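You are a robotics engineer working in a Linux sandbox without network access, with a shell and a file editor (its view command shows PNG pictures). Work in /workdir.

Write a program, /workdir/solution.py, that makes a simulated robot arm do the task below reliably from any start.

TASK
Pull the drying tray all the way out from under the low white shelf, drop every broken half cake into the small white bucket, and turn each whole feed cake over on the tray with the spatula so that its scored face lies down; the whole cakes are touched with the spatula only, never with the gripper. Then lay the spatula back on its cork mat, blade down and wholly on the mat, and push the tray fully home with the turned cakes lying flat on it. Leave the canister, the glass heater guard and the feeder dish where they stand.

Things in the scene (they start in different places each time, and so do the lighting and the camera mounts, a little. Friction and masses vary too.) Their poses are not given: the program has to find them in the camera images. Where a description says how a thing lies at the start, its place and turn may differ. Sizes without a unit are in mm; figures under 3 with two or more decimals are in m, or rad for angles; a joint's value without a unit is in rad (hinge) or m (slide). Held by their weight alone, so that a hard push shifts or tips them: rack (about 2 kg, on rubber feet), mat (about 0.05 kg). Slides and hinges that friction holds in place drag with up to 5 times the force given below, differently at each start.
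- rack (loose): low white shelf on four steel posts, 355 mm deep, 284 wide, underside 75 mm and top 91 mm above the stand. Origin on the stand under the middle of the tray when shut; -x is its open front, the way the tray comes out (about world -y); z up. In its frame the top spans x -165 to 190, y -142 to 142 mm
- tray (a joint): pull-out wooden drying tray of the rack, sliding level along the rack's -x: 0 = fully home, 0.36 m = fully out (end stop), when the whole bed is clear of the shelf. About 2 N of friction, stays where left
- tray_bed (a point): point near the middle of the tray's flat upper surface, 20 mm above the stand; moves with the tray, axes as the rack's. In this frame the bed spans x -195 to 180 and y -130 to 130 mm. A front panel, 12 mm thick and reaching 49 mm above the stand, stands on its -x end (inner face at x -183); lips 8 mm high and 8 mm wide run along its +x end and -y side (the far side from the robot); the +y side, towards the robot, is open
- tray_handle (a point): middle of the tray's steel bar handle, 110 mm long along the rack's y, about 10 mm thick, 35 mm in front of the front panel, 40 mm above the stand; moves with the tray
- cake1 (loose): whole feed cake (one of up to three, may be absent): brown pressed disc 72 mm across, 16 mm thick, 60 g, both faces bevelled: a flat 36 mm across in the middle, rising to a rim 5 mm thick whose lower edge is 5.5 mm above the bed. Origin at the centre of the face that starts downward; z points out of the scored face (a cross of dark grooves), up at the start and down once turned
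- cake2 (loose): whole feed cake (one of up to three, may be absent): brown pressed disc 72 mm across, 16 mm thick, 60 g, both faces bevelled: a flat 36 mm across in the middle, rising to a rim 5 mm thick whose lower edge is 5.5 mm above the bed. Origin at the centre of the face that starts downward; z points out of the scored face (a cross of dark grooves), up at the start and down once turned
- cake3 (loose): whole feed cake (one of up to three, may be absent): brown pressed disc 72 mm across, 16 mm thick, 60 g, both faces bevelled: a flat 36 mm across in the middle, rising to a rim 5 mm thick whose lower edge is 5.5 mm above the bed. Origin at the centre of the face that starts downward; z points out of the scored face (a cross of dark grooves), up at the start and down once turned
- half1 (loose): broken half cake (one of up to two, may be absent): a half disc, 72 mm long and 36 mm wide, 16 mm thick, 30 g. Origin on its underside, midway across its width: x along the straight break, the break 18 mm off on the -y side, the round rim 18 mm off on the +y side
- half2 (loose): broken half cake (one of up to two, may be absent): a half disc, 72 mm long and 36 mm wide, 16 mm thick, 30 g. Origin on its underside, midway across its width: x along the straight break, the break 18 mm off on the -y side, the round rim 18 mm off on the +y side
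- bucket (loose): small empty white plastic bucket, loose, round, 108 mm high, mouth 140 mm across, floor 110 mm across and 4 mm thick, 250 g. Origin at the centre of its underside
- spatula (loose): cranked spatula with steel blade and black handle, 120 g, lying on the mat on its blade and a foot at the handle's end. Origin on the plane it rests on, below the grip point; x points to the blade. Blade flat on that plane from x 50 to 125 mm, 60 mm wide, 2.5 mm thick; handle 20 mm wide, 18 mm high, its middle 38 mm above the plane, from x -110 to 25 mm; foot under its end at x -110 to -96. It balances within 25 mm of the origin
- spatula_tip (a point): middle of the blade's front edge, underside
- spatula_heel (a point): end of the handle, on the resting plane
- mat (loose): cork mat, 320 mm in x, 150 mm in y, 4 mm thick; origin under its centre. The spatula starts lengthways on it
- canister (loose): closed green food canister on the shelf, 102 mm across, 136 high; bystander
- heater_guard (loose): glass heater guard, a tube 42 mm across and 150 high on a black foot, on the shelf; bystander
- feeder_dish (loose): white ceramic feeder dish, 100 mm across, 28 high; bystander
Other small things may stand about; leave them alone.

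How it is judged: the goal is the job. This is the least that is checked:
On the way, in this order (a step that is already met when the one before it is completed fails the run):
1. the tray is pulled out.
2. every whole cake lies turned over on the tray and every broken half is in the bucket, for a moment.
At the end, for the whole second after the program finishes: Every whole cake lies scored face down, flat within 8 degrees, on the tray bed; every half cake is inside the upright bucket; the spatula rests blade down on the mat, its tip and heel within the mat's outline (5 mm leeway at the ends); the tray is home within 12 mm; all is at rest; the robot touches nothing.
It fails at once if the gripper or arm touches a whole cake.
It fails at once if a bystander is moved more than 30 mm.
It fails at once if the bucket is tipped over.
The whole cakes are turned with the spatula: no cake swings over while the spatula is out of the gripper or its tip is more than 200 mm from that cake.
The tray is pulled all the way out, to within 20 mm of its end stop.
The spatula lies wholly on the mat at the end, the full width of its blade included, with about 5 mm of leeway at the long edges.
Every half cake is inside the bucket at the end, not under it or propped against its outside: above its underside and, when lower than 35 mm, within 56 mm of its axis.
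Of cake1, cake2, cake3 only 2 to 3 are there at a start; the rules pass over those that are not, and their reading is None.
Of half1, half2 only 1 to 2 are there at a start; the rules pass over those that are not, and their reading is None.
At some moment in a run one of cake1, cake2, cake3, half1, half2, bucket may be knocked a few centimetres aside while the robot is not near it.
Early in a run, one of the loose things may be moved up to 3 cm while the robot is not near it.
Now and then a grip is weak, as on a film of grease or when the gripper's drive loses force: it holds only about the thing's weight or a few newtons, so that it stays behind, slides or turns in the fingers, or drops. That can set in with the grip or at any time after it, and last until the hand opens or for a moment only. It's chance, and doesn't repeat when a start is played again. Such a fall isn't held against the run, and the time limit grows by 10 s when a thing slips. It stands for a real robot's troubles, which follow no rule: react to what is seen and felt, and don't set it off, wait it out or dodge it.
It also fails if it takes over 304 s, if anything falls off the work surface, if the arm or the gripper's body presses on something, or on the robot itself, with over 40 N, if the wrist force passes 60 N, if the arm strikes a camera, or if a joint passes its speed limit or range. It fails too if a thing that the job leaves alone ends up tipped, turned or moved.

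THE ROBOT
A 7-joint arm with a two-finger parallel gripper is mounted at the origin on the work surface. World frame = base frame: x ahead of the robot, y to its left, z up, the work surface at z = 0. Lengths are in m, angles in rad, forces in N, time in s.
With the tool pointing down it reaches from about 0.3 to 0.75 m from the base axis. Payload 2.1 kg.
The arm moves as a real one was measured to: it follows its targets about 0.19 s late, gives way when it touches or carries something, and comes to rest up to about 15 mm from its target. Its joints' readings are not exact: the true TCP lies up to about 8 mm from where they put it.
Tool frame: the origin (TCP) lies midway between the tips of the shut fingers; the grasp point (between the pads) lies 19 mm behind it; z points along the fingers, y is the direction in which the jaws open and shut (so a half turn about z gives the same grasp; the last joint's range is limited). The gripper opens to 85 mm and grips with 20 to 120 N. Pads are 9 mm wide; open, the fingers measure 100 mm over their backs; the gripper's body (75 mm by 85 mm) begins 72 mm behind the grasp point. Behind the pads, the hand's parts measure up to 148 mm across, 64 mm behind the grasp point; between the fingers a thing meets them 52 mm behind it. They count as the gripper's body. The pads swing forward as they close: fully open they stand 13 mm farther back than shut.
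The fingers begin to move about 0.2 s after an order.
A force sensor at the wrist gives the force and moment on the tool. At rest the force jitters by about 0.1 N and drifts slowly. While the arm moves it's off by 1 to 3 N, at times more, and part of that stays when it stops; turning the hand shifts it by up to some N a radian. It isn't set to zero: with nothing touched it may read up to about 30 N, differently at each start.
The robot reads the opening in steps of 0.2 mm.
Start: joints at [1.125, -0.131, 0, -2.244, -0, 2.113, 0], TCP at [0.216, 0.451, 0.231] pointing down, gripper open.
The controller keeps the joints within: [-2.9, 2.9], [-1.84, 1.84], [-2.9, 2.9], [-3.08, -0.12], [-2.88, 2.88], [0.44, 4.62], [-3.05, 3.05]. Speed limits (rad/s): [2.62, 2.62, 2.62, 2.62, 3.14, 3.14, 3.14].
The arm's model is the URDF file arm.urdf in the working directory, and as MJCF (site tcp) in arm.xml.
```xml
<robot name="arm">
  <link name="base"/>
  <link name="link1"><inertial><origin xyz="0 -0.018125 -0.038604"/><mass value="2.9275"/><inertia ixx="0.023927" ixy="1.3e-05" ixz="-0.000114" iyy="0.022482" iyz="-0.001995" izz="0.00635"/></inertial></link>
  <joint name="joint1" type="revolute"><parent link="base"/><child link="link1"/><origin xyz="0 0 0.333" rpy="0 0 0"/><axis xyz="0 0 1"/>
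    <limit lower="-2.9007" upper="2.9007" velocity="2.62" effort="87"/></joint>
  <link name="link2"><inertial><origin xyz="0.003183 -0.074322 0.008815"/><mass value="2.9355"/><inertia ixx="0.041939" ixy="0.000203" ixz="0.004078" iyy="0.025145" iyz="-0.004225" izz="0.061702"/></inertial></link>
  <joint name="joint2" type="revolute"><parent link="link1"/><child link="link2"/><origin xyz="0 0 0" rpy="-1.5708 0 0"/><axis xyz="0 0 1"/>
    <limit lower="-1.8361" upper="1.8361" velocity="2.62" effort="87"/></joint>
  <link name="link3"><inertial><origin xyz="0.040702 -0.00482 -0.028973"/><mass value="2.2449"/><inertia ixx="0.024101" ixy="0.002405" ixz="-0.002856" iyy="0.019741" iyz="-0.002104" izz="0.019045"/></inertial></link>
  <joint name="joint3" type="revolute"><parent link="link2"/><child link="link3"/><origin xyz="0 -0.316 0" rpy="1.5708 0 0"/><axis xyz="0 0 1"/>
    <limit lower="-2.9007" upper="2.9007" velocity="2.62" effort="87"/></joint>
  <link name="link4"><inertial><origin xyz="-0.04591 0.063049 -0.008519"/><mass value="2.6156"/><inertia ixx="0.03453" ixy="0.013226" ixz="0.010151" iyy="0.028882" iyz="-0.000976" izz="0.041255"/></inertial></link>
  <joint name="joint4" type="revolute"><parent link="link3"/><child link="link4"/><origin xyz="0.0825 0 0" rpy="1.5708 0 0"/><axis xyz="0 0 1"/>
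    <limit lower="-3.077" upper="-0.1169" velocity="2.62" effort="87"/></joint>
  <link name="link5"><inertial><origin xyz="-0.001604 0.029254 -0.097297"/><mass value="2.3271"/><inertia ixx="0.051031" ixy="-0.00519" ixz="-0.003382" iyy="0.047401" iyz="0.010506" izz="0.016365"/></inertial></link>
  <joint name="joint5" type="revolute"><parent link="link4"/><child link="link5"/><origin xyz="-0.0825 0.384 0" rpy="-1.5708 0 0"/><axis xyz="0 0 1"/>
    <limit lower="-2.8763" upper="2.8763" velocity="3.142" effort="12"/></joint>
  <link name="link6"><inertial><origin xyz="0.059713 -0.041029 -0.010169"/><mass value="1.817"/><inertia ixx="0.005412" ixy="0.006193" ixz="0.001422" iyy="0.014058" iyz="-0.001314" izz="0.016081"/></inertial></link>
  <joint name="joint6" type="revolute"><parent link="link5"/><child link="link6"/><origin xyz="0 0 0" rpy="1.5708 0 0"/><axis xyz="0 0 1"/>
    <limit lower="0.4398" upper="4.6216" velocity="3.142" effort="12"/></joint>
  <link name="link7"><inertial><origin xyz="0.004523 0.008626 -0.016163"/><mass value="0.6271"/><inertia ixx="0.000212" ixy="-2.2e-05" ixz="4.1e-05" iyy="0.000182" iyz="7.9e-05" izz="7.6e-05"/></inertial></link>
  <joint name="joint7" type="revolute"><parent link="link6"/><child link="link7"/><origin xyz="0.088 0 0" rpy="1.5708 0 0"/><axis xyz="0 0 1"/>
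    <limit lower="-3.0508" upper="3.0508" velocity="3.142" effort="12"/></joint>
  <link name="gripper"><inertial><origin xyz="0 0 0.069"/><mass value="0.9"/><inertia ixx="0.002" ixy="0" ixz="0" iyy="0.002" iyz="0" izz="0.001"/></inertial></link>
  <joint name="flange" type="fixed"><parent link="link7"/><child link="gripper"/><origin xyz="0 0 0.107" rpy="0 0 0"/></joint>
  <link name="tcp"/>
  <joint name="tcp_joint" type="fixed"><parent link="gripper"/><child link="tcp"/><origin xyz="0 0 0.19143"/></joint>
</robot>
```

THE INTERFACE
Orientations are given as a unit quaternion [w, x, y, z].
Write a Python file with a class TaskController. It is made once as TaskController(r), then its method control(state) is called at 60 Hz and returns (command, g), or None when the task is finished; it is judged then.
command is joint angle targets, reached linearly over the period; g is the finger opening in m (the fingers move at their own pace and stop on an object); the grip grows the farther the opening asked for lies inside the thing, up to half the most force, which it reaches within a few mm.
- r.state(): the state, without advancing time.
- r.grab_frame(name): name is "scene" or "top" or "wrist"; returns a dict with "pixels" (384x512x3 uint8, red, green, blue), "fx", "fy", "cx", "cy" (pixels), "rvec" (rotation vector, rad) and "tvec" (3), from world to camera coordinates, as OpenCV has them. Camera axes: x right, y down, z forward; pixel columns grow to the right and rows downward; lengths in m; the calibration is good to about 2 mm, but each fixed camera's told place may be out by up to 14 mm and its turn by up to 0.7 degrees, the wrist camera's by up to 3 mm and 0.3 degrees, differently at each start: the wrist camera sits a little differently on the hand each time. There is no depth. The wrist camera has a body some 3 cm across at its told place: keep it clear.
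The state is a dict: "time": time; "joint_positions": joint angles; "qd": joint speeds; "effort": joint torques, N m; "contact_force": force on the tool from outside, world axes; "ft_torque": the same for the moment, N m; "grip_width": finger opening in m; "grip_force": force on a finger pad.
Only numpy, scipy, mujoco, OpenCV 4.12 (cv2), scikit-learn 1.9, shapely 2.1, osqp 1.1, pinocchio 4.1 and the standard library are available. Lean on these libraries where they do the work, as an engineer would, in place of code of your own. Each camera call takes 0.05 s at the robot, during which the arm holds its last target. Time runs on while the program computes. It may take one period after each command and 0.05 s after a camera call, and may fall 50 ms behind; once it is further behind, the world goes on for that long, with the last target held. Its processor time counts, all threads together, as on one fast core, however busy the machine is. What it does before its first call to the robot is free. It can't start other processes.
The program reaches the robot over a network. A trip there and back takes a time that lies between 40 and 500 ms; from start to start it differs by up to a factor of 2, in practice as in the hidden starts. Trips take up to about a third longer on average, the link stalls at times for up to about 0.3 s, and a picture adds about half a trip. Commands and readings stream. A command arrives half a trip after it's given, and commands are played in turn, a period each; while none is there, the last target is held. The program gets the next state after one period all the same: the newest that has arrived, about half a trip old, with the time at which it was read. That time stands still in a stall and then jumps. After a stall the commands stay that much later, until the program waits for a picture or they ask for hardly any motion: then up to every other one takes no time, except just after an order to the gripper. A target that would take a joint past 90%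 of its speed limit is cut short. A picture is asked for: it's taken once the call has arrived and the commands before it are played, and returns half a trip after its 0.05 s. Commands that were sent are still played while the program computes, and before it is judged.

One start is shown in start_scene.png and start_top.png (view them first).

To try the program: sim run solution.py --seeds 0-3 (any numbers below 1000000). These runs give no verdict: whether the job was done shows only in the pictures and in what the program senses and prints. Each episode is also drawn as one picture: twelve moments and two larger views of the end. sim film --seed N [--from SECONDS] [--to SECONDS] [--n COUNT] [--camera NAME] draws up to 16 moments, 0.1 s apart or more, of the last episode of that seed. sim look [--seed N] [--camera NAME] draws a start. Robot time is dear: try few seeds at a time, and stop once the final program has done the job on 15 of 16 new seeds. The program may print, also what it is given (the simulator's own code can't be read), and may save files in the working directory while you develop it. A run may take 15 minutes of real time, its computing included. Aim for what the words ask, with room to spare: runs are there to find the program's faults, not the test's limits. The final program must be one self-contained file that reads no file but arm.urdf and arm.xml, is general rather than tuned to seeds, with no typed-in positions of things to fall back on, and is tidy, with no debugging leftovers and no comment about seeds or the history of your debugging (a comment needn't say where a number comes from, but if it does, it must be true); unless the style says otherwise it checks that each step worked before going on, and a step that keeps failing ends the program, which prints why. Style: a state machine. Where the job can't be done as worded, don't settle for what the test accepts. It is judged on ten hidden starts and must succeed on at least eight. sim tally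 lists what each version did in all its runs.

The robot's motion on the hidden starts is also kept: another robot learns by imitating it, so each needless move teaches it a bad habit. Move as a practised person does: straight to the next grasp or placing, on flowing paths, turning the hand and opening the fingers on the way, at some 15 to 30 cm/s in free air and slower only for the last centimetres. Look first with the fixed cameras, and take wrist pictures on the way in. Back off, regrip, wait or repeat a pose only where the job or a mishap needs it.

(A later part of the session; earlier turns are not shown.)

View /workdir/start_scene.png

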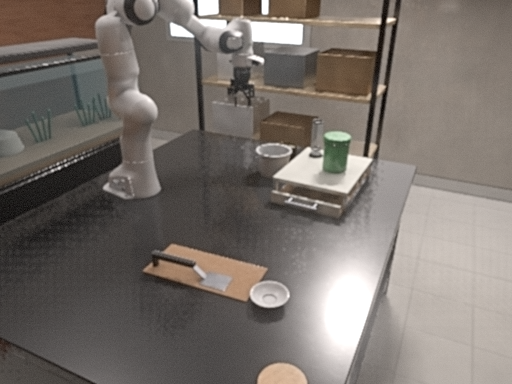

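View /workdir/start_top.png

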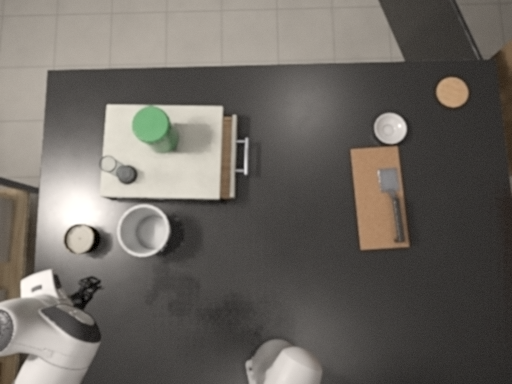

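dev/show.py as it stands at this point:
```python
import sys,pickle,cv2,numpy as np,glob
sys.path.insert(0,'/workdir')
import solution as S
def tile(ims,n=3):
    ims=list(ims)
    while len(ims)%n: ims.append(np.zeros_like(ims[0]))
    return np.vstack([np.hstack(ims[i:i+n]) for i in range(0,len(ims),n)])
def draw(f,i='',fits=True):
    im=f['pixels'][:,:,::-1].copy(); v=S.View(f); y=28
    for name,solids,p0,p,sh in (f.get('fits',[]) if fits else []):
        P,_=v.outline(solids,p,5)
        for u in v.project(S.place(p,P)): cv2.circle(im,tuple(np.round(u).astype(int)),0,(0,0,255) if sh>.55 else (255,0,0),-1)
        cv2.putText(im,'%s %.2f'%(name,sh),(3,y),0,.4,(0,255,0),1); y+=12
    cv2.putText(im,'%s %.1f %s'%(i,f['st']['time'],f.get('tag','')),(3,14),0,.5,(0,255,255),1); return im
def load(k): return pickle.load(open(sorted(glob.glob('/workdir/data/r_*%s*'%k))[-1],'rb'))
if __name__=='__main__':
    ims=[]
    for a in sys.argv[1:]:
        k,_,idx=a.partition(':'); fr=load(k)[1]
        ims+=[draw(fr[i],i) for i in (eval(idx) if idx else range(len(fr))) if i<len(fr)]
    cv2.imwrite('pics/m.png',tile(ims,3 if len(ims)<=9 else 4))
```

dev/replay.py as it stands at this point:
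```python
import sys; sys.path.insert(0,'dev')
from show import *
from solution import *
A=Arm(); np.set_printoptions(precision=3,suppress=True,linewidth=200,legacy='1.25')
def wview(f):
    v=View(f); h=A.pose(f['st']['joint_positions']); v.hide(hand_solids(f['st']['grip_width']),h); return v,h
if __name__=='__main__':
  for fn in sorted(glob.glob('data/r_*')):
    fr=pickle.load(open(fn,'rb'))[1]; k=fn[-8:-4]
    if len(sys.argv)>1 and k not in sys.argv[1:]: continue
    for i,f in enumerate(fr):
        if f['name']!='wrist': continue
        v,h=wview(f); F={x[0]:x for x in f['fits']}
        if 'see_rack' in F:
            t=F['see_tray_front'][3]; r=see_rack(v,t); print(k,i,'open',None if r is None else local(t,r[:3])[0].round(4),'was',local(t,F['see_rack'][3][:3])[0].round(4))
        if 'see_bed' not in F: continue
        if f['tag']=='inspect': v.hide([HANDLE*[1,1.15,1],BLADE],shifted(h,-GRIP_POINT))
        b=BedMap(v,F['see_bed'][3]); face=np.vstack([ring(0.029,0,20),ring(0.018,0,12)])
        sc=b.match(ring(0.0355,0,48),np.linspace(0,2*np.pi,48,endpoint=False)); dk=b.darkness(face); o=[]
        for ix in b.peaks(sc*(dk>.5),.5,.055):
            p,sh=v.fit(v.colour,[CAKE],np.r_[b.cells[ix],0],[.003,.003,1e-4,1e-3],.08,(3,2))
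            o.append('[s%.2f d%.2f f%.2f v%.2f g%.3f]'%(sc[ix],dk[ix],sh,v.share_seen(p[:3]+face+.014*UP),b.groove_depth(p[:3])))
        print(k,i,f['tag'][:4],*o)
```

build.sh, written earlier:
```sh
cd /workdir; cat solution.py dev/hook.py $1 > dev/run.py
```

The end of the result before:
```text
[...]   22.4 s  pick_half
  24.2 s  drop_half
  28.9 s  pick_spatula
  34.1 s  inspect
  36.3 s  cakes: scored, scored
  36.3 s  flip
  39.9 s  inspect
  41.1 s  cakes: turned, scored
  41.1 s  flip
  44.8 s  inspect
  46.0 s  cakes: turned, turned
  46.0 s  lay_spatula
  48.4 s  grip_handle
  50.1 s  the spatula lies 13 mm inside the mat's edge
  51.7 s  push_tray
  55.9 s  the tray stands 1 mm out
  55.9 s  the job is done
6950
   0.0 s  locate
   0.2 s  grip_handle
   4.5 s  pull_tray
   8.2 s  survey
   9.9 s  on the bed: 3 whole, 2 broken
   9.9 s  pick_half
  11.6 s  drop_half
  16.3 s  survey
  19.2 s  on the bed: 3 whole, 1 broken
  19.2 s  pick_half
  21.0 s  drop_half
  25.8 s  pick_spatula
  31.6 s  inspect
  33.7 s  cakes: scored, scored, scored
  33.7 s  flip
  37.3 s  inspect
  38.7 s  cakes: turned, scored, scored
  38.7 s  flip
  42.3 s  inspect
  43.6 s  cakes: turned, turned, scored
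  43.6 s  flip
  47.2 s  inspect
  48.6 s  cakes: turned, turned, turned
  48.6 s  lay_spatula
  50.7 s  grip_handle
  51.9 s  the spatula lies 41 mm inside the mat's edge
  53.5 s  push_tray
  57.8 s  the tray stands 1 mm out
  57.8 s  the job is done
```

```bash
cd /workdir && rm data/r_060754*; sh dev/build.sh dev/f1.py; cp dev/run.py dev/runf1.py; sh dev/build.sh dev/f3.py; cp dev/run.py dev/runf3.py
(sim run dev/runf1.py --seeds 12,13 > /tmp/a.txt 2>&1 &  sim run dev/runf3.py --seeds 14,15 > /tmp/b.txt 2>&1; wait); cat /tmp/a.txt /tmp/b.txt
```

```text
seed 12: ran (91.69 s, 1.48 s of it while the program computed)
  peaks (forces smoothed over 0.04 s; joint_speed as a share of its limit): {'wrist_N': 34.04, 'joint_speed': 0.42}
  printed:
       0.0 s  locate
       0.2 s  grip_handle
       4.5 s  pull_tray
       7.9 s  survey
       9.5 s  on the bed: 3 whole, 2 broken
       9.5 s  pick_half
      11.2 s  drop_half
      14.1 s  the grip was lost
      14.1 s  lost_half
      14.1 s  survey
      16.3 s  on the bed: 3 whole, 1 broken
      16.3 s  not all pieces are in sight
      16.3 s  seek_half
      19.1 s  pick_half
      21.6 s  drop_half
      22.0 s  the grip was lost
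      22.0 s  lost_half
      22.2 s  seek_half
      25.0 s  pick_half
      27.6 s  drop_half
      27.9 s  the grip was lost
      27.9 s  lost_half
      28.0 s  seek_half
      30.4 s  pick_half
      32.1 s  drop_half
      36.1 s  survey
      38.5 s  on the bed: 3 whole, 1 broken
      38.5 s  pick_half
      40.3 s  drop_half
      44.7 s  pick_spatula
      50.0 s  inspect
      52.3 s  the spatula is not firm in the fingers
      52.3 s  lay_spatula
      52.3 s  the grip was lost
      52.3 s  lost_spatula
      52.5 s  seek_spatula
      54.0 s  retrieve_spatula
      57.7 s  lay_spatula
      60.2 s  pick_spatula
      63.5 s  inspect
      65.8 s  cakes: scored, scored, scored
      65.8 s  flip
      69.4 s  inspect
      70.9 s  cakes: turned, scored, scored
      70.9 s  flip
      74.3 s  inspect
      75.7 s  cakes: turned, turned, scored
      75.7 s  flip
      79.4 s  inspect
      80.9 s  cakes: turned, turned, turned
      80.9 s  lay_spatula
      82.9 s  grip_handle
      84.2 s  the spatula lies 41 mm inside the mat's edge
      85.8 s  push_tray
      89.8 s  the tray stands 1 mm out
      89.8 s  the job is done
    saved data/r_06075718_4825.pkl
seed 13: ran (36.48 s, 1.43 s of it while the program computed)
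  peaks (forces smoothed over 0.04 s; joint_speed as a share of its limit): {'wrist_N': 9.68, 'joint_speed': 0.35}
  printed:
       0.0 s  locate
       0.2 s  grip_handle
       4.5 s  pull_tray
       8.0 s  survey
       9.7 s  on the bed: 3 whole, 1 broken
       9.7 s  pick_half
      11.4 s  drop_half
      14.0 s  the grip was lost
      14.0 s  lost_half
      14.0 s  seek_half
      15.9 s  pick_half
      17.6 s  drop_half
      21.3 s  pick_spatula
      26.5 s  inspect
      28.3 s  the grip has gone slack
      28.3 s  slack_spatula
      28.4 s  the grip was lost
      28.4 s  lost_spatula
      28.5 s  seek_spatula
      30.2 s  the spatula was not seen lying blade down
      30.2 s  seek_spatula
      31.4 s  the spatula was not seen lying blade down
      31.4 s  seek_spatula
      32.6 s  the spatula was not seen lying blade down
      32.6 s  seek_spatula
      33.6 s  the spatula was not seen lying blade down
      33.6 s  seek_spatula
      34.7 s  the spatula was not seen lying blade down
      34.7 s  giving up: the spatula was not seen lying blade down (5 times)
    saved data/r_06075553_7061.pkl
seed 12 drawn, picture: /workdir/pics/film_36_12.png
seed 13 drawn, picture: /workdir/pics/film_36_13.png
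2 run
seed 14: ran (51.49 s, 0.81 s of it while the program computed)
  peaks (forces smoothed over 0.04 s; joint_speed as a share of its limit): {'wrist_N': 10.55, 'joint_speed': 0.58}
  printed:
       0.0 s  locate
       0.2 s  grip_handle
       4.5 s  pull_tray
       7.7 s  survey
       9.2 s  on the bed: 2 whole, 1 broken
       9.2 s  pick_half
      11.0 s  drop_half
      15.5 s  pick_spatula
      20.8 s  inspect
      21.9 s  the grip has gone slack
      21.9 s  slack_spatula
      22.8 s  the spatula is not firm in the fingers
      22.8 s  lay_spatula
      25.4 s  pick_spatula
      28.6 s  inspect
      30.8 s  cakes: scored, scored
      30.8 s  flip
      34.3 s  inspect
      35.8 s  cakes: turned, scored
      35.8 s  flip
      39.3 s  inspect
      40.5 s  cakes: turned, turned
      40.5 s  lay_spatula
      42.9 s  grip_handle
      44.3 s  the spatula lies 41 mm inside the mat's edge
      45.9 s  push_tray
      49.9 s  the tray stands 1 mm out
      49.9 s  the job is done
    saved data/r_06075609_6905.pkl
seed 15: ran (76.89 s, 1.51 s of it while the program computed)
  peaks (forces smoothed over 0.04 s; joint_speed as a share of its limit): {'wrist_N': 9.63, 'joint_speed': 0.67}
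  printed:
       0.0 s  locate
       0.2 s  grip_handle
       4.6 s  pull_tray
       8.1 s  survey
       9.9 s  on the bed: 2 whole, 1 broken
       9.9 s  pick_half
      11.6 s  drop_half
      12.1 s  the grip was lost
      12.1 s  lost_half
      12.1 s  survey
      13.4 s  on the bed: 2 whole, 1 broken
      13.4 s  pick_half
      15.1 s  drop_half
      15.5 s  the grip was lost
      15.5 s  lost_half
      15.6 s  survey
      16.7 s  on the bed: 2 whole, 1 broken
      16.7 s  pick_half
      18.4 s  drop_half
      23.1 s  pick_spatula
      28.7 s  inspect
      29.8 s  the grip has gone slack
      29.8 s  slack_spatula
      30.7 s  the spatula is not firm in the fingers
      30.7 s  lay_spatula
      33.4 s  pick_spatula
      36.9 s  inspect
      39.1 s  cakes: scored, scored
      39.1 s  flip
      42.7 s  inspect
      44.1 s  cakes: turned, scored
      44.1 s  flip
      47.6 s  inspect
      49.0 s  the spatula is not firm in the fingers
      49.0 s  lay_spatula
      51.1 s  pick_spatula
      54.3 s  inspect
      54.4 s  the grip has gone slack
      54.4 s  slack_spatula
      54.7 s  the grip was lost
      54.7 s  lost_spatula
      54.9 s  seek_spatula
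      56.2 s  pick_spatula
      59.7 s  inspect
      61.2 s  the spatula is not firm in the fingers
      61.2 s  lay_spatula
      63.4 s  pick_spatula
      66.5 s  inspect
      68.0 s  the spatula is not firm in the fingers
      68.0 s  lay_spatula
      70.1 s  pick_spatula
      73.4 s  inspect
      75.0 s  the spatula is not firm in the fingers
      75.0 s  giving up: the spatula is not firm in the fingers (5 times)
    saved data/r_06075654_6935.pkl
seed 14 drawn, picture: /workdir/pics/film_34_14.png
seed 15 drawn, picture: /workdir/pics/film_34_15.png
2 run
```

```bash
cd /workdir && python dev/show.py "6935:range(3,23)"; cp pics/m.png pics/m1.png; python dev/show.py "4825:range(4,13)" "7061:[5,9,10]"; cat dev/trk.py
```

View /workdir/pics/m1.png

View /workdir/pics/m.png

```text
import sys; sys.path.insert(0,'dev')
import pickle
from core import *; from plot import plot
log=pickle.load(open(sys.argv[1],'rb'))[0]; A=Arm()
if len(sys.argv)>2: log=[l for l in log if float(sys.argv[2])<l[0]['time']<float(sys.argv[3])]
t=np.array([l[0]['time'] for l in log]); P=np.array([A.pose(l[0]['joint_positions']) for l in log]); D=np.array([A.pose(l[3]) for l in log])
F=np.array([l[0]['contact_force'] for l in log]); T=np.array([l[0]['ft_torque'] for l in log])
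P[:,3]=wrap(P[:,3],D[:,3])
E=[]
for i in range(len(t)):
    w=D[max(0,i-40):max(1,i-3)]; w=np.vstack([w,(w[1:]+w[:-1])/2,(3*w[1:]+w[:-1])/4,(w[1:]+3*w[:-1])/4]); e=P[i]-w; E.append(e[np.linalg.norm(e*[1,1,1,.1,.1],axis=1).argmin()])
E=np.array(E)
plot([('pos',t,np.c_[P[:,:3],D[:,:3]]),('cross err mm',t,E[:,:3]*1e3),('ang err',t,E[:,3:]),('F',t,F-F[0]),('T',t,T-T[0]),('grip w mm, N',t,np.array([[l[0]['grip_width']*1e3,l[0]['grip_force']] for l in log]))],'pics/m2.png')
```

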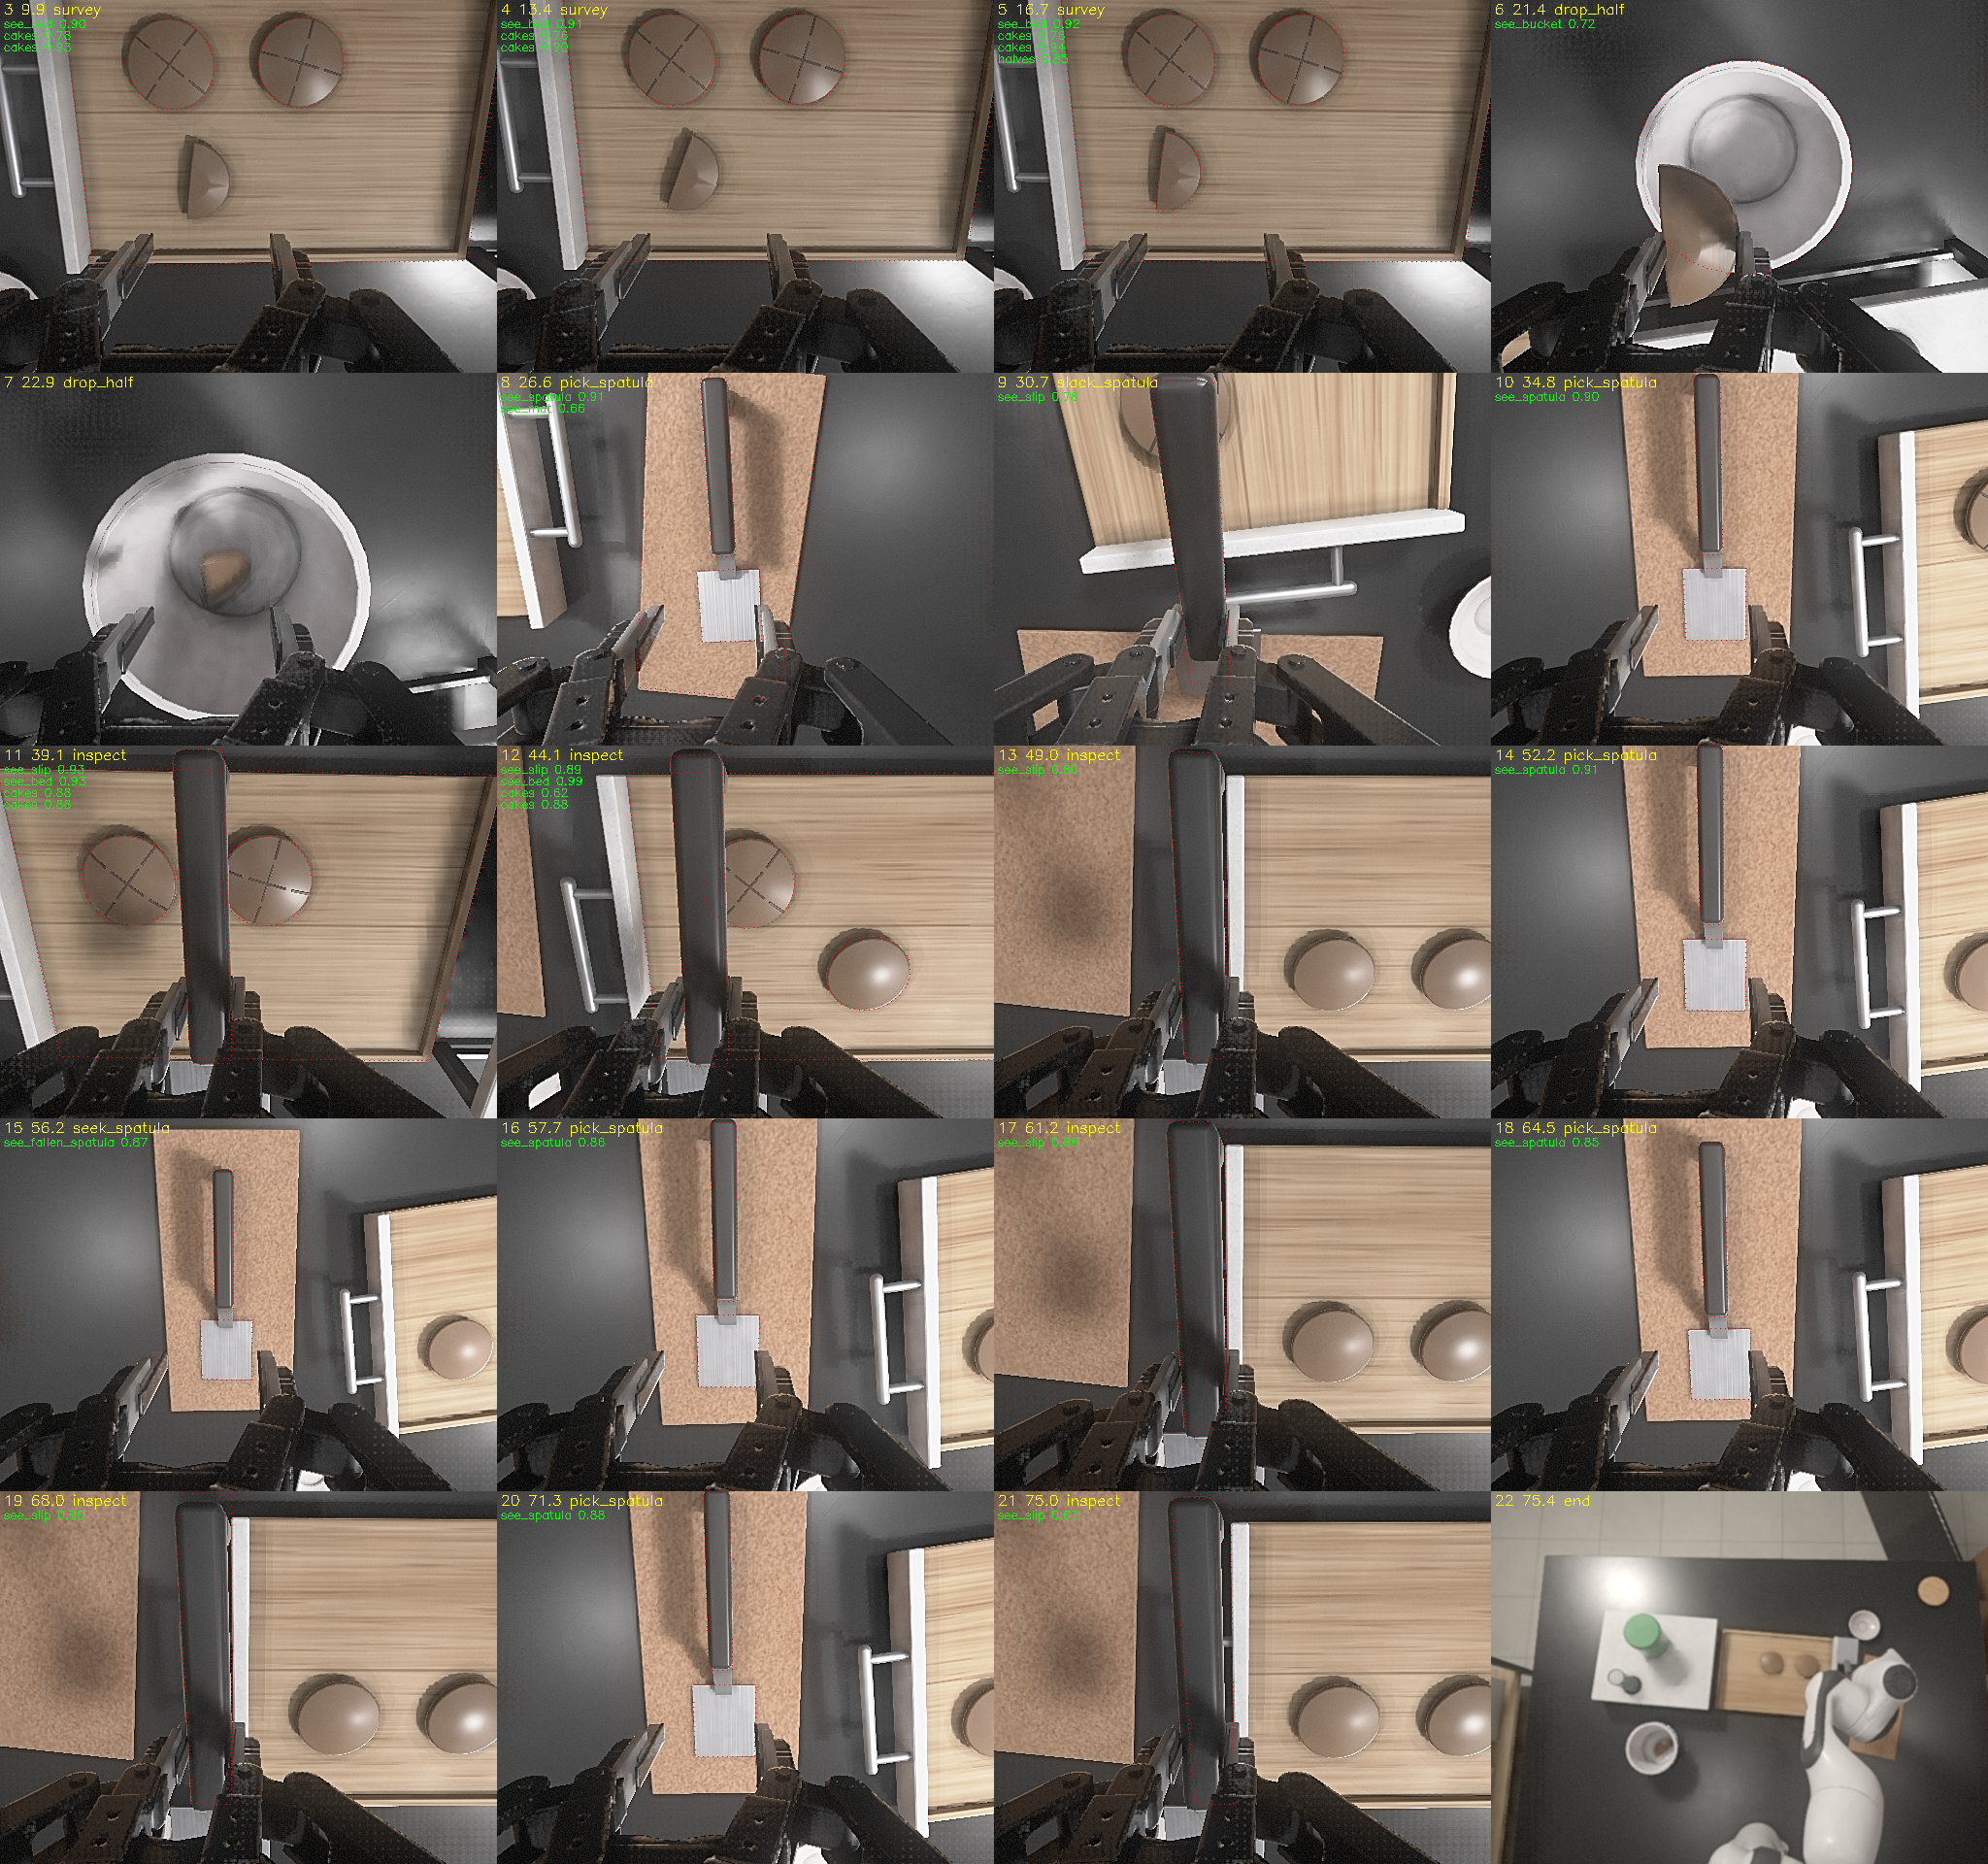

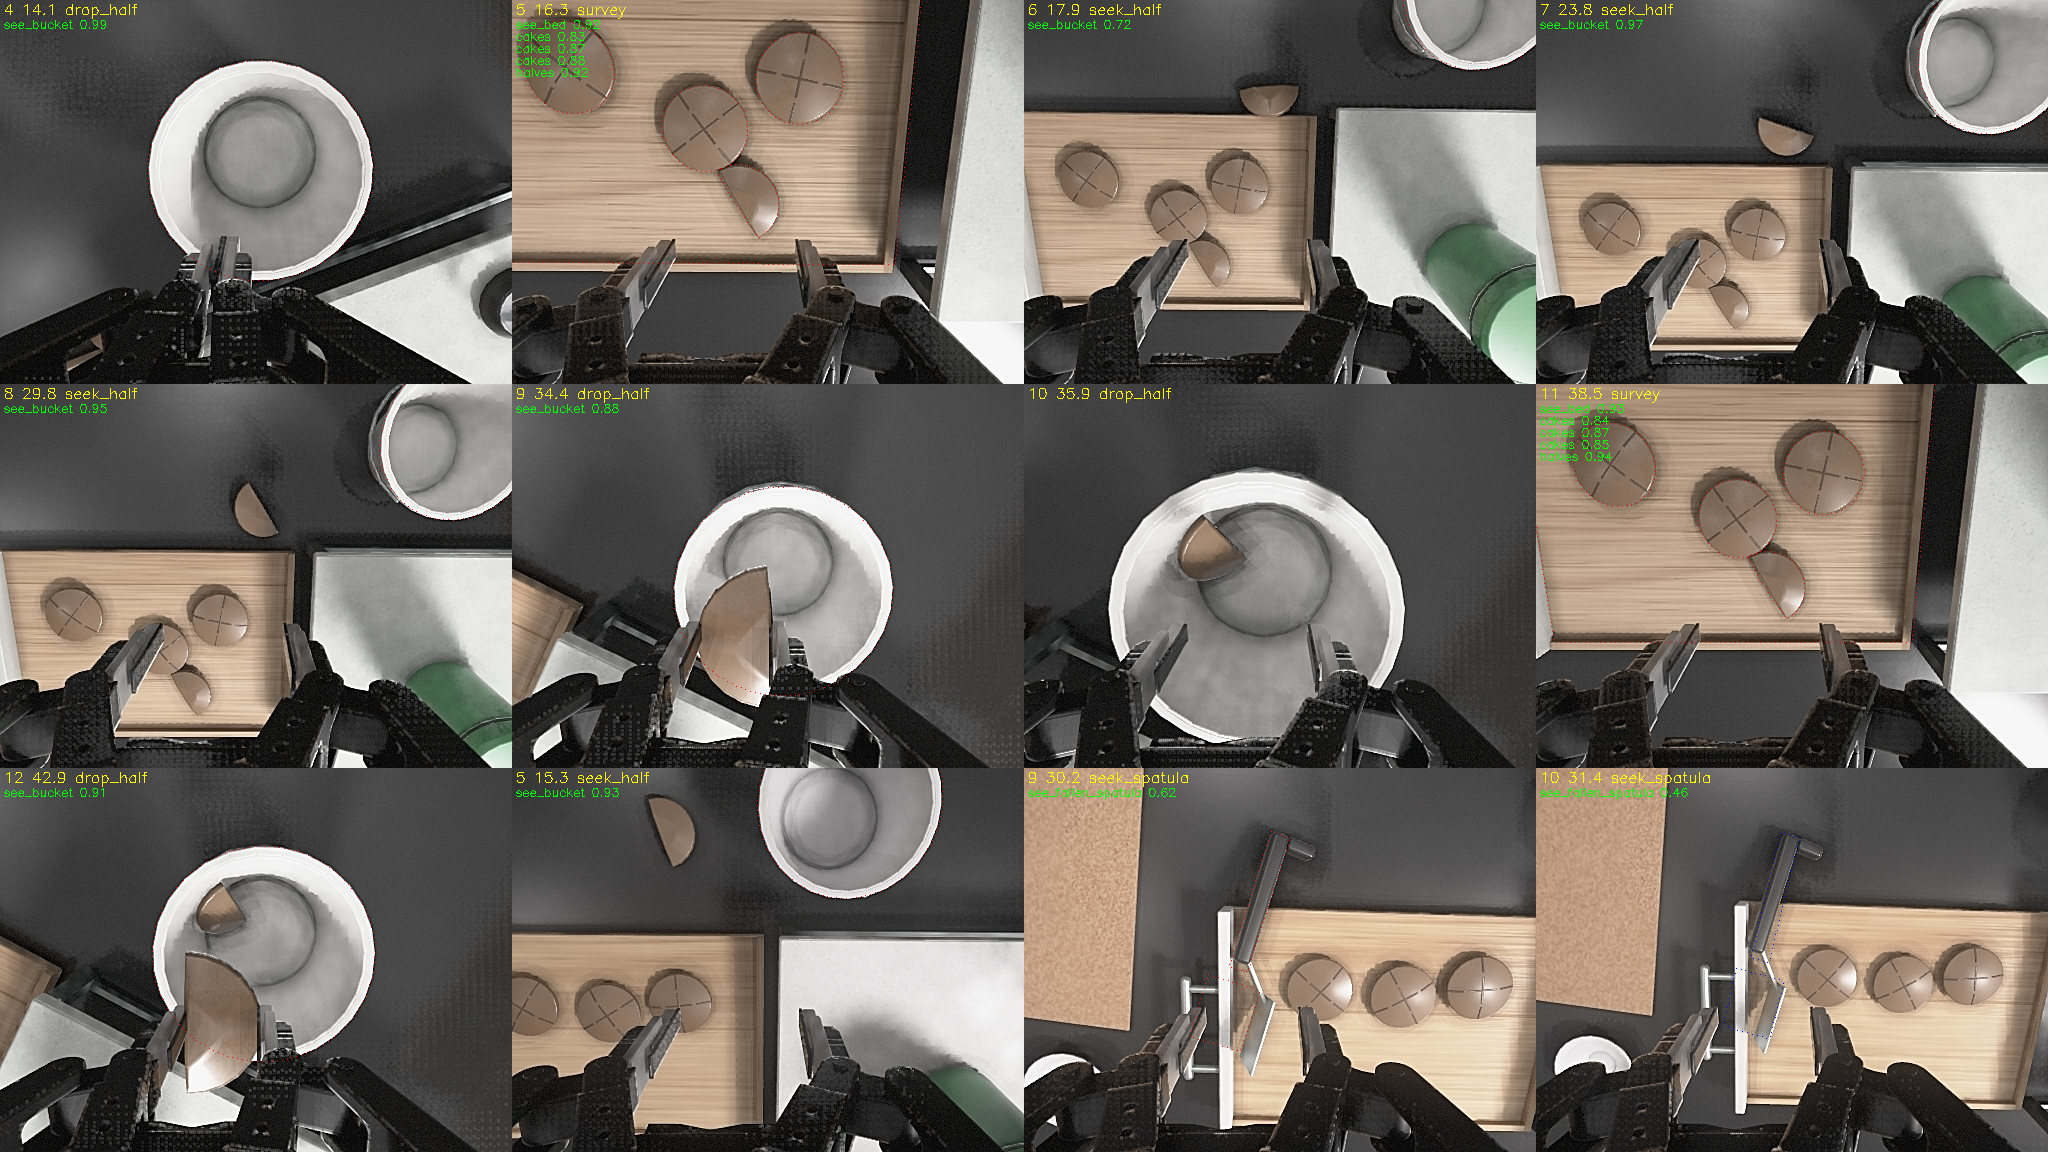

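```bash
cd /workdir && cat > dev/t8.py <<'E'
import sys,time; sys.path.insert(0,'dev')
from replay import *
def rows(k,t0,t1,step=4):
    for l in load(k)[0][::step]:
        s=l[0]
        if t0<s['time']<t1: print('%.2f'%s['time'],l[4],A.pose(s['joint_positions'])[:4],A.pose(l[3])[:4],np.array(s['contact_force']).round(1),'%.1f %.1f g%.3f'%(s['grip_width']*1e3,s['grip_force'],l[2]))
if __name__=='__main__':
  rows(sys.argv[1],float(sys.argv[2]),float(sys.argv[3]),int(sys.argv[4]))
E
python - <<'E'
import sys; sys.path.insert(0,'dev')
from replay import *
log=load('4825')[0]; F=np.array([l[0]['contact_force'] for l in log]); n=np.linalg.norm(F-F[0],axis=1); print([(round(l[0]['time'],1),l[4],round(x)) for l,x in zip(log,n) if x>14][::8])
for i in (3,4,5):
    f=load('6935')[1][i]; v,h=wview(f); Fi={x[0]:x for x in f['fits']}; b=BedMap(v,Fi['see_bed'][3]); cakes=b.cakes()
    arc, flat = np.linspace(0.15, np.pi - 0.15, 14), np.linspace(-0.031, 0.031, 10)
    points = np.r_[np.c_[0.0355 * np.cos(arc), 0.0355 * np.sin(arc) - 0.018, 0 * arc], box(flat, [-0.0185], [0])]
    normals = np.r_[arc, np.full(len(flat), np.pi / 2)]
    yaws = np.linspace(0, 2 * np.pi, 36, endpoint=False)
    sc = np.array([b.match(points @ attitude(yaw).T, normals + yaw) for yaw in yaws]).max(0)*b.away_from([c.position for c in cakes], 0.040)
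    d=b.darkness(ring(.011,0,12))
    print([(b.cells[ix],sc[ix].round(2),d[ix].round(2)) for ix in b.peaks(sc,.6,.035)],[half_shaped(p,0) for p in b.patches(cakes)])
    if i==3: cv2.imwrite('pics/m2.png',cv2.resize(np.hstack([b.dark,np.max(b.edges,0)])*255,None,fx=3,fy=3))
print('slip')
for fn in sorted(glob.glob('data/r_*')):
  for i,f in enumerate(pickle.load(open(fn,'rb'))[1]):
    for x in f['fits']:
        if x[0]=='see_slip' and len(x[2])==5: print(fn[-8:-4],i,'%.2f'%x[4],'dp %.3f'%(x[3][4]-x[2][4]),local(x[2],x[3][:3]))
E
python dev/t8.py 6935 53.6 55 3; python dev/t8.py 6935 10.8 12.2 5;
```

View /workdir/pics/m2.png

```text
[(21.6, 'pick_half', 15), (21.7, 'drop_half', 29), (27.5, 'pick_half', 30), (27.7, 'drop_half', 17)]
[(array([ 0.59 , -0.131,  0.025]), 0.88, 0.5), (array([ 0.544, -0.108,  0.025]), 0.63, 0.0), (array([0.52 , 0.073, 0.025]), 0.62, 0.0)] [array([ 0.582, -0.138,  0.   , -0.31 ]), None]
[(array([ 0.586, -0.14 ,  0.025]), 0.88, 0.58), (array([ 0.545, -0.108,  0.025]), 0.64, 0.0), (array([0.521, 0.072, 0.025]), 0.63, 0.0)] [array([ 0.579, -0.146,  0.   , -0.361]), None]
[(array([ 0.581, -0.152,  0.025]), 0.88, 0.58), (array([ 0.545, -0.12 ,  0.025]), 0.62, 0.0), (array([0.519, 0.07 , 0.025]), 0.62, 0.0)] [array([ 0.576, -0.159,  0.   , -0.331]), None]
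slip
5564 10 0.90 dp 0.049 [ 0.     0.002 -0.   ]
5564 11 0.93 dp 0.027 [ 0.001  0.    -0.   ]
5564 12 0.90 dp 0.035 [ 0.     0.001 -0.   ]
5564 13 0.94 dp 0.040 [ 0.     0.001 -0.   ]
6147 10 0.99 dp -0.015 [-0.002 -0.001  0.   ]
6147 11 0.87 dp -0.008 [-0.002 -0.002  0.   ]
6147 13 0.89 dp -0.017 [ 0.001 -0.001 -0.   ]
6147 14 0.92 dp -0.005 [ 0.001 -0.002 -0.   ]
6147 15 0.94 dp 0.016 [ 0.002 -0.001 -0.   ]
3283 7 0.88 dp -0.031 [ 0.001 -0.001 -0.   ]
3283 8 0.96 dp -0.031 [-0.001 -0.003  0.   ]
3283 9 0.89 dp -0.011 [ 0.001 -0.002 -0.   ]
3283 11 0.95 dp -0.014 [-0.002 -0.001  0.   ]
3283 12 0.96 dp 0.001 [-0.001 -0.002  0.   ]
3283 14 0.90 dp -0.011 [-0.001 -0.001  0.   ]
3283 15 0.91 dp 0.006 [ 0.001 -0.002 -0.   ]
3283 17 0.96 dp -0.007 [-0.002 -0.001  0.   ]
3283 18 0.91 dp 0.002 [-0.001 -0.002  0.   ]
3283 20 0.87 dp 0.000 [-0.    -0.001  0.   ]
3283 21 0.90 dp 0.009 [ 0.001 -0.002 -0.   ]
3283 22 0.88 dp 0.088 [ 0.002 -0.001 -0.   ]
5542 7 0.97 dp -0.030 [ 0.002  0.002 -0.   ]
5542 8 0.93 dp -0.032 [ 0.002 -0.    -0.   ]
5542 9 0.92 dp -0.028 [ 0.001 -0.    -0.   ]
5542 10 0.92 dp -0.031 [ 0.001  0.001 -0.   ]
3283 7 0.88 dp -0.034 [ 0.001 -0.001 -0.   ]
3283 8 0.88 dp -0.025 [ 0.001 -0.001 -0.   ]
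3283 9 0.89 dp -0.015 [ 0.002 -0.002 -0.   ]
3283 11 0.95 dp -0.012 [-0.002 -0.001  0.   ]
3283 12 0.91 dp 0.011 [ 0.001 -0.002 -0.   ]
3283 13 0.97 dp -0.033 [-0.002 -0.002  0.   ]
8219 11 0.96 dp -0.067 [ 0.001 -0.001 -0.   ]
8219 12 0.94 dp -0.055 [ 0.001 -0.003 -0.   ]
8219 13 0.93 dp -0.045 [ 0.001 -0.003 -0.   ]
6950 10 0.91 dp 0.037 [ 0.001  0.001 -0.   ]
6950 11 0.95 dp 0.044 [ 0.003  0.    -0.   ]
6950 12 0.94 dp 0.065 [ 0.003  0.001 -0.   ]
6950 13 0.93 dp 0.042 [ 0.     0.001 -0.   ]
4825 9 0.14 dp -0.037 [ 0.001  0.001 -0.   ]
4825 12 0.91 dp 0.009 [ 0.     0.001 -0.   ]
4825 13 0.90 dp 0.015 [ 0.001 -0.002 -0.   ]
4825 14 0.93 dp 0.016 [ 0.001 -0.001 -0.   ]
4825 17 0.93 dp 0.010 [-0.  0.  0.]
4825 20 0.92 dp 0.011 [ 0.  0. -0.]
4825 23 0.91 dp 0.060 [ 0.002  0.001 -0.   ]
6905 8 0.94 dp -0.029 [ 0.002  0.002 -0.   ]
6905 7 0.30 dp -0.023 [ 0.002 -0.003 -0.   ]
6905 9 0.92 dp -0.011 [ 0.001  0.001 -0.   ]
6905 10 0.93 dp -0.017 [ 0.001  0.    -0.   ]
6905 11 0.96 dp -0.012 [ 0.001  0.    -0.   ]
6935 9 0.78 dp 0.258 [ 0.    -0.002 -0.   ]
6935 11 0.93 dp -0.022 [-0.002 -0.002  0.   ]
6935 12 0.89 dp -0.009 [ 0.    -0.004 -0.   ]
6935 13 0.80 dp 0.191 [-0.    -0.003  0.   ]
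6935 17 0.88 dp 0.203 [ 0.    -0.002  0.   ]
6935 19 0.90 dp 0.160 [ 0.    -0.001  0.   ]
6935 21 0.67 dp 0.202 [-0.  0.  0.]
4825 15 0.11 dp -0.100 [ 0.003 -0.002 -0.001]
4825 19 0.95 dp 0.017 [ 0.003  0.001 -0.001]
4825 20 0.91 dp 0.023 [ 0.001 -0.002 -0.   ]
4825 21 0.92 dp 0.018 [ 0.    -0.001 -0.   ]
4825 22 0.93 dp 0.024 [ 0.001 -0.    -0.   ]
53.62 pick_spatula [ 0.422 -0.397  0.036 -0.217] [ 0.421 -0.4    0.03  -0.217] [-2.5 -2.5  5.5] 44.0 0.0 g0.000
53.67 pick_spatula [ 0.422 -0.398  0.034 -0.217] [ 0.421 -0.4    0.03  -0.217] [-2.5 -2.6  5.2] 44.0 0.0 g0.000
53.72 pick_spatula [ 0.422 -0.398  0.032 -0.217] [ 0.421 -0.4    0.03  -0.217] [-2.6 -3.   5.5] 44.0 0.0 g0.000
53.76 pick_spatula [ 0.422 -0.398  0.031 -0.217] [ 0.421 -0.4    0.03  -0.217] [-2.5 -2.9  5.7] 44.0 0.0 g0.000
53.83 pick_spatula [ 0.422 -0.398  0.03  -0.217] [ 0.421 -0.4    0.03  -0.217] [-2.5 -3.   6. ] 44.0 0.0 g0.000
53.87 pick_spatula [ 0.422 -0.398  0.03  -0.217] [ 0.421 -0.4    0.03  -0.217] [-2.5 -3.1  6. ] 43.6 0.0 g0.000
53.92 pick_spatula [ 0.422 -0.398  0.03  -0.217] [ 0.421 -0.4    0.03  -0.217] [-2.7 -2.7  5.9] 36.7 0.0 g0.000
53.98 pick_spatula [ 0.422 -0.398  0.03  -0.217] [ 0.421 -0.4    0.03  -0.217] [-2.  -0.7  9.1] 28.2 1.8 g0.000
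54.01 pick_spatula [ 0.422 -0.397  0.03  -0.217] [ 0.421 -0.4    0.03  -0.217] [-1.9 -2.7  5.7] 23.1 0.2 g0.000
54.06 pick_spatula [ 0.422 -0.397  0.031 -0.216] [ 0.421 -0.4    0.032 -0.217] [-3.4 -1.8  5.5] 17.6 58.8 g0.000
54.12 pick_spatula [ 0.422 -0.397  0.031 -0.216] [ 0.421 -0.4    0.036 -0.217] [-3.5 -3.1  5.1] 17.6 58.6 g0.000
54.17 pick_spatula [ 0.422 -0.397  0.031 -0.216] [ 0.421 -0.4    0.041 -0.217] [-2.8 -3.   5.6] 17.6 58.6 g0.000
54.21 pick_spatula [ 0.422 -0.397  0.031 -0.216] [ 0.421 -0.4    0.048 -0.217] [-3.  -2.9  5.8] 17.6 58.9 g0.000
54.26 pick_spatula [ 0.422 -0.397  0.031 -0.216] [ 0.421 -0.4    0.057 -0.217] [-2.6 -3.1  5.8] 17.6 58.9 g0.000
54.33 inspect [ 0.422 -0.397  0.031 -0.216] [ 0.421 -0.399  0.066 -0.217] [-2.8 -2.6  5.1] 19.6 8.3 g0.000
54.38 slack_spatula [ 0.422 -0.397  0.032 -0.216] [ 0.421 -0.399  0.076 -0.217] [-2.7 -2.4  4.5] 19.6 8.1 g0.000
54.41 slack_spatula [ 0.422 -0.398  0.033 -0.216] [ 0.422 -0.397  0.084 -0.215] [-2.9 -2.8  4.1] 19.6 7.7 g0.000
54.46 slack_spatula [ 0.423 -0.398  0.037 -0.216] [ 0.423 -0.395  0.092 -0.212] [-2.9 -3.1  3.4] 19.6 6.9 g0.000
54.50 slack_spatula [ 0.423 -0.398  0.042 -0.216] [ 0.425 -0.391  0.098 -0.208] [-3.3 -2.9  3.2] 19.6 6.0 g0.000
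54.57 slack_spatula [ 0.423 -0.398  0.053 -0.216] [ 0.427 -0.387  0.103 -0.204] [-2.1 -1.6  4.9] 19.6 3.4 g0.000
54.61 slack_spatula [ 0.423 -0.398  0.061 -0.216] [ 0.429 -0.384  0.105 -0.2  ] [-2.3 -2.7  5.5] 14.1 0.0 g0.000
54.62 slack_spatula [ 0.423 -0.398  0.064 -0.216] [ 0.43  -0.381  0.107 -0.198] [-2.7 -2.9  5.7] 10.1 0.0 g0.000
54.72 lost_spatula [ 0.424 -0.398  0.082 -0.215] [ 0.43  -0.38   0.107 -0.197] [-2.8 -3.4  7. ] 0.0 0.0 g0.032
54.77 lost_spatula [ 0.425 -0.396  0.092 -0.212] [ 0.43  -0.38   0.107 -0.196] [-3.  -4.8  7.4] 0.0 0.0 g0.032
54.82 lost_spatula [ 0.427 -0.394  0.098 -0.209] [ 0.43  -0.38   0.108 -0.196] [-2.5 -3.4  7.8] 0.0 0.0 g0.032
54.87 seek_spatula [ 0.429 -0.39   0.104 -0.204] [ 0.43  -0.38   0.11  -0.196] [-2.3 -3.   7.3] 0.0 0.0 g0.044
54.92 seek_spatula [ 0.431 -0.385  0.108 -0.199] [ 0.43  -0.38   0.114 -0.196] [-1.5 -2.5  7.1] 0.0 0.0 g0.044
54.97 seek_spatula [ 0.432 -0.382  0.109 -0.197] [ 0.43  -0.38   0.12  -0.197] [-2.1 -2.   6.6] 0.0 0.0 g0.044
10.85 pick_half [ 0.58  -0.129  0.098 -0.243] [ 0.582 -0.138  0.049 -0.31 ] [-2.4 -2.6  5.8] 56.1 0.0 g0.056
10.89 pick_half [ 0.58  -0.131  0.088 -0.262] [ 0.582 -0.138  0.042 -0.31 ] [-2.1 -3.2  4.6] 56.1 0.0 g0.056
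10.94 pick_half [ 0.581 -0.134  0.078 -0.282] [ 0.582 -0.138  0.035 -0.31 ] [-2.9 -3.3  4.7] 56.1 0.0 g0.056
11.10 pick_half [ 0.582 -0.137  0.055 -0.309] [ 0.582 -0.138  0.03  -0.31 ] [-2.9 -3.1  5.4] 56.1 0.0 g0.056
11.18 pick_half [ 0.582 -0.137  0.048 -0.31 ] [ 0.582 -0.138  0.027 -0.31 ] [-2.8 -2.5  5.8] 56.1 0.0 g0.056
11.26 pick_half [ 0.582 -0.137  0.043 -0.31 ] [ 0.582 -0.138  0.026 -0.31 ] [-2.4 -2.5  5.9] 56.1 0.0 g0.000
11.32 pick_half [ 0.582 -0.137  0.039 -0.31 ] [ 0.582 -0.138  0.026 -0.31 ] [-2.8 -3.   6. ] 56.1 0.0 g0.000
11.44 pick_half [ 0.582 -0.137  0.033 -0.31 ] [ 0.582 -0.138  0.026 -0.31 ] [-2.5 -3.2  5.8] 56.1 0.0 g0.000
11.53 pick_half [ 0.582 -0.137  0.03  -0.31 ] [ 0.582 -0.138  0.026 -0.31 ] [-2.3 -2.3  6.3] 56.1 0.3 g0.000
11.57 pick_half [ 0.582 -0.137  0.029 -0.31 ] [ 0.582 -0.138  0.026 -0.31 ] [-2.5 -2.5  6.4] 56.1 0.2 g0.000
11.68 drop_half [ 0.582 -0.137  0.028 -0.31 ] [ 0.582 -0.138  0.026 -0.31 ] [-2.6 -2.7  6.4] 56.1 0.2 g0.000
11.78 drop_half [ 0.582 -0.137  0.028 -0.309] [ 0.582 -0.138  0.027 -0.31 ] [-2.3 -1.3  9.1] 48.8 1.7 g0.000
11.85 drop_half [ 0.583 -0.137  0.028 -0.309] [ 0.582 -0.138  0.031 -0.31 ] [-2.5 -2.2  6.3] 37.6 0.4 g0.000
11.90 drop_half [ 0.583 -0.137  0.028 -0.309] [ 0.582 -0.138  0.04  -0.31 ] [-3.8 -2.9 11. ] 30.4 14.3 g0.000
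12.02 drop_half [ 0.583 -0.138  0.029 -0.311] [ 0.582 -0.137  0.054 -0.31 ] [-2.6 -3.8  7. ] 12.8 0.0 g0.000
12.10 lost_half [ 0.583 -0.138  0.029 -0.311] [ 0.579 -0.133  0.068 -0.31 ] [-2.9 -2.8  5.8] 0.9 0.0 g0.032
12.18 survey [ 0.583 -0.138  0.029 -0.311] [ 0.573 -0.123  0.08  -0.31 ] [-2.8 -2.8  5.6] 0.0 0.0 g0.056
[ WARN:0@0.619] global loadsave.cpp:1063 imwrite_ Unsupported depth image for selected encoder is fallbacked to CV_8U.
```

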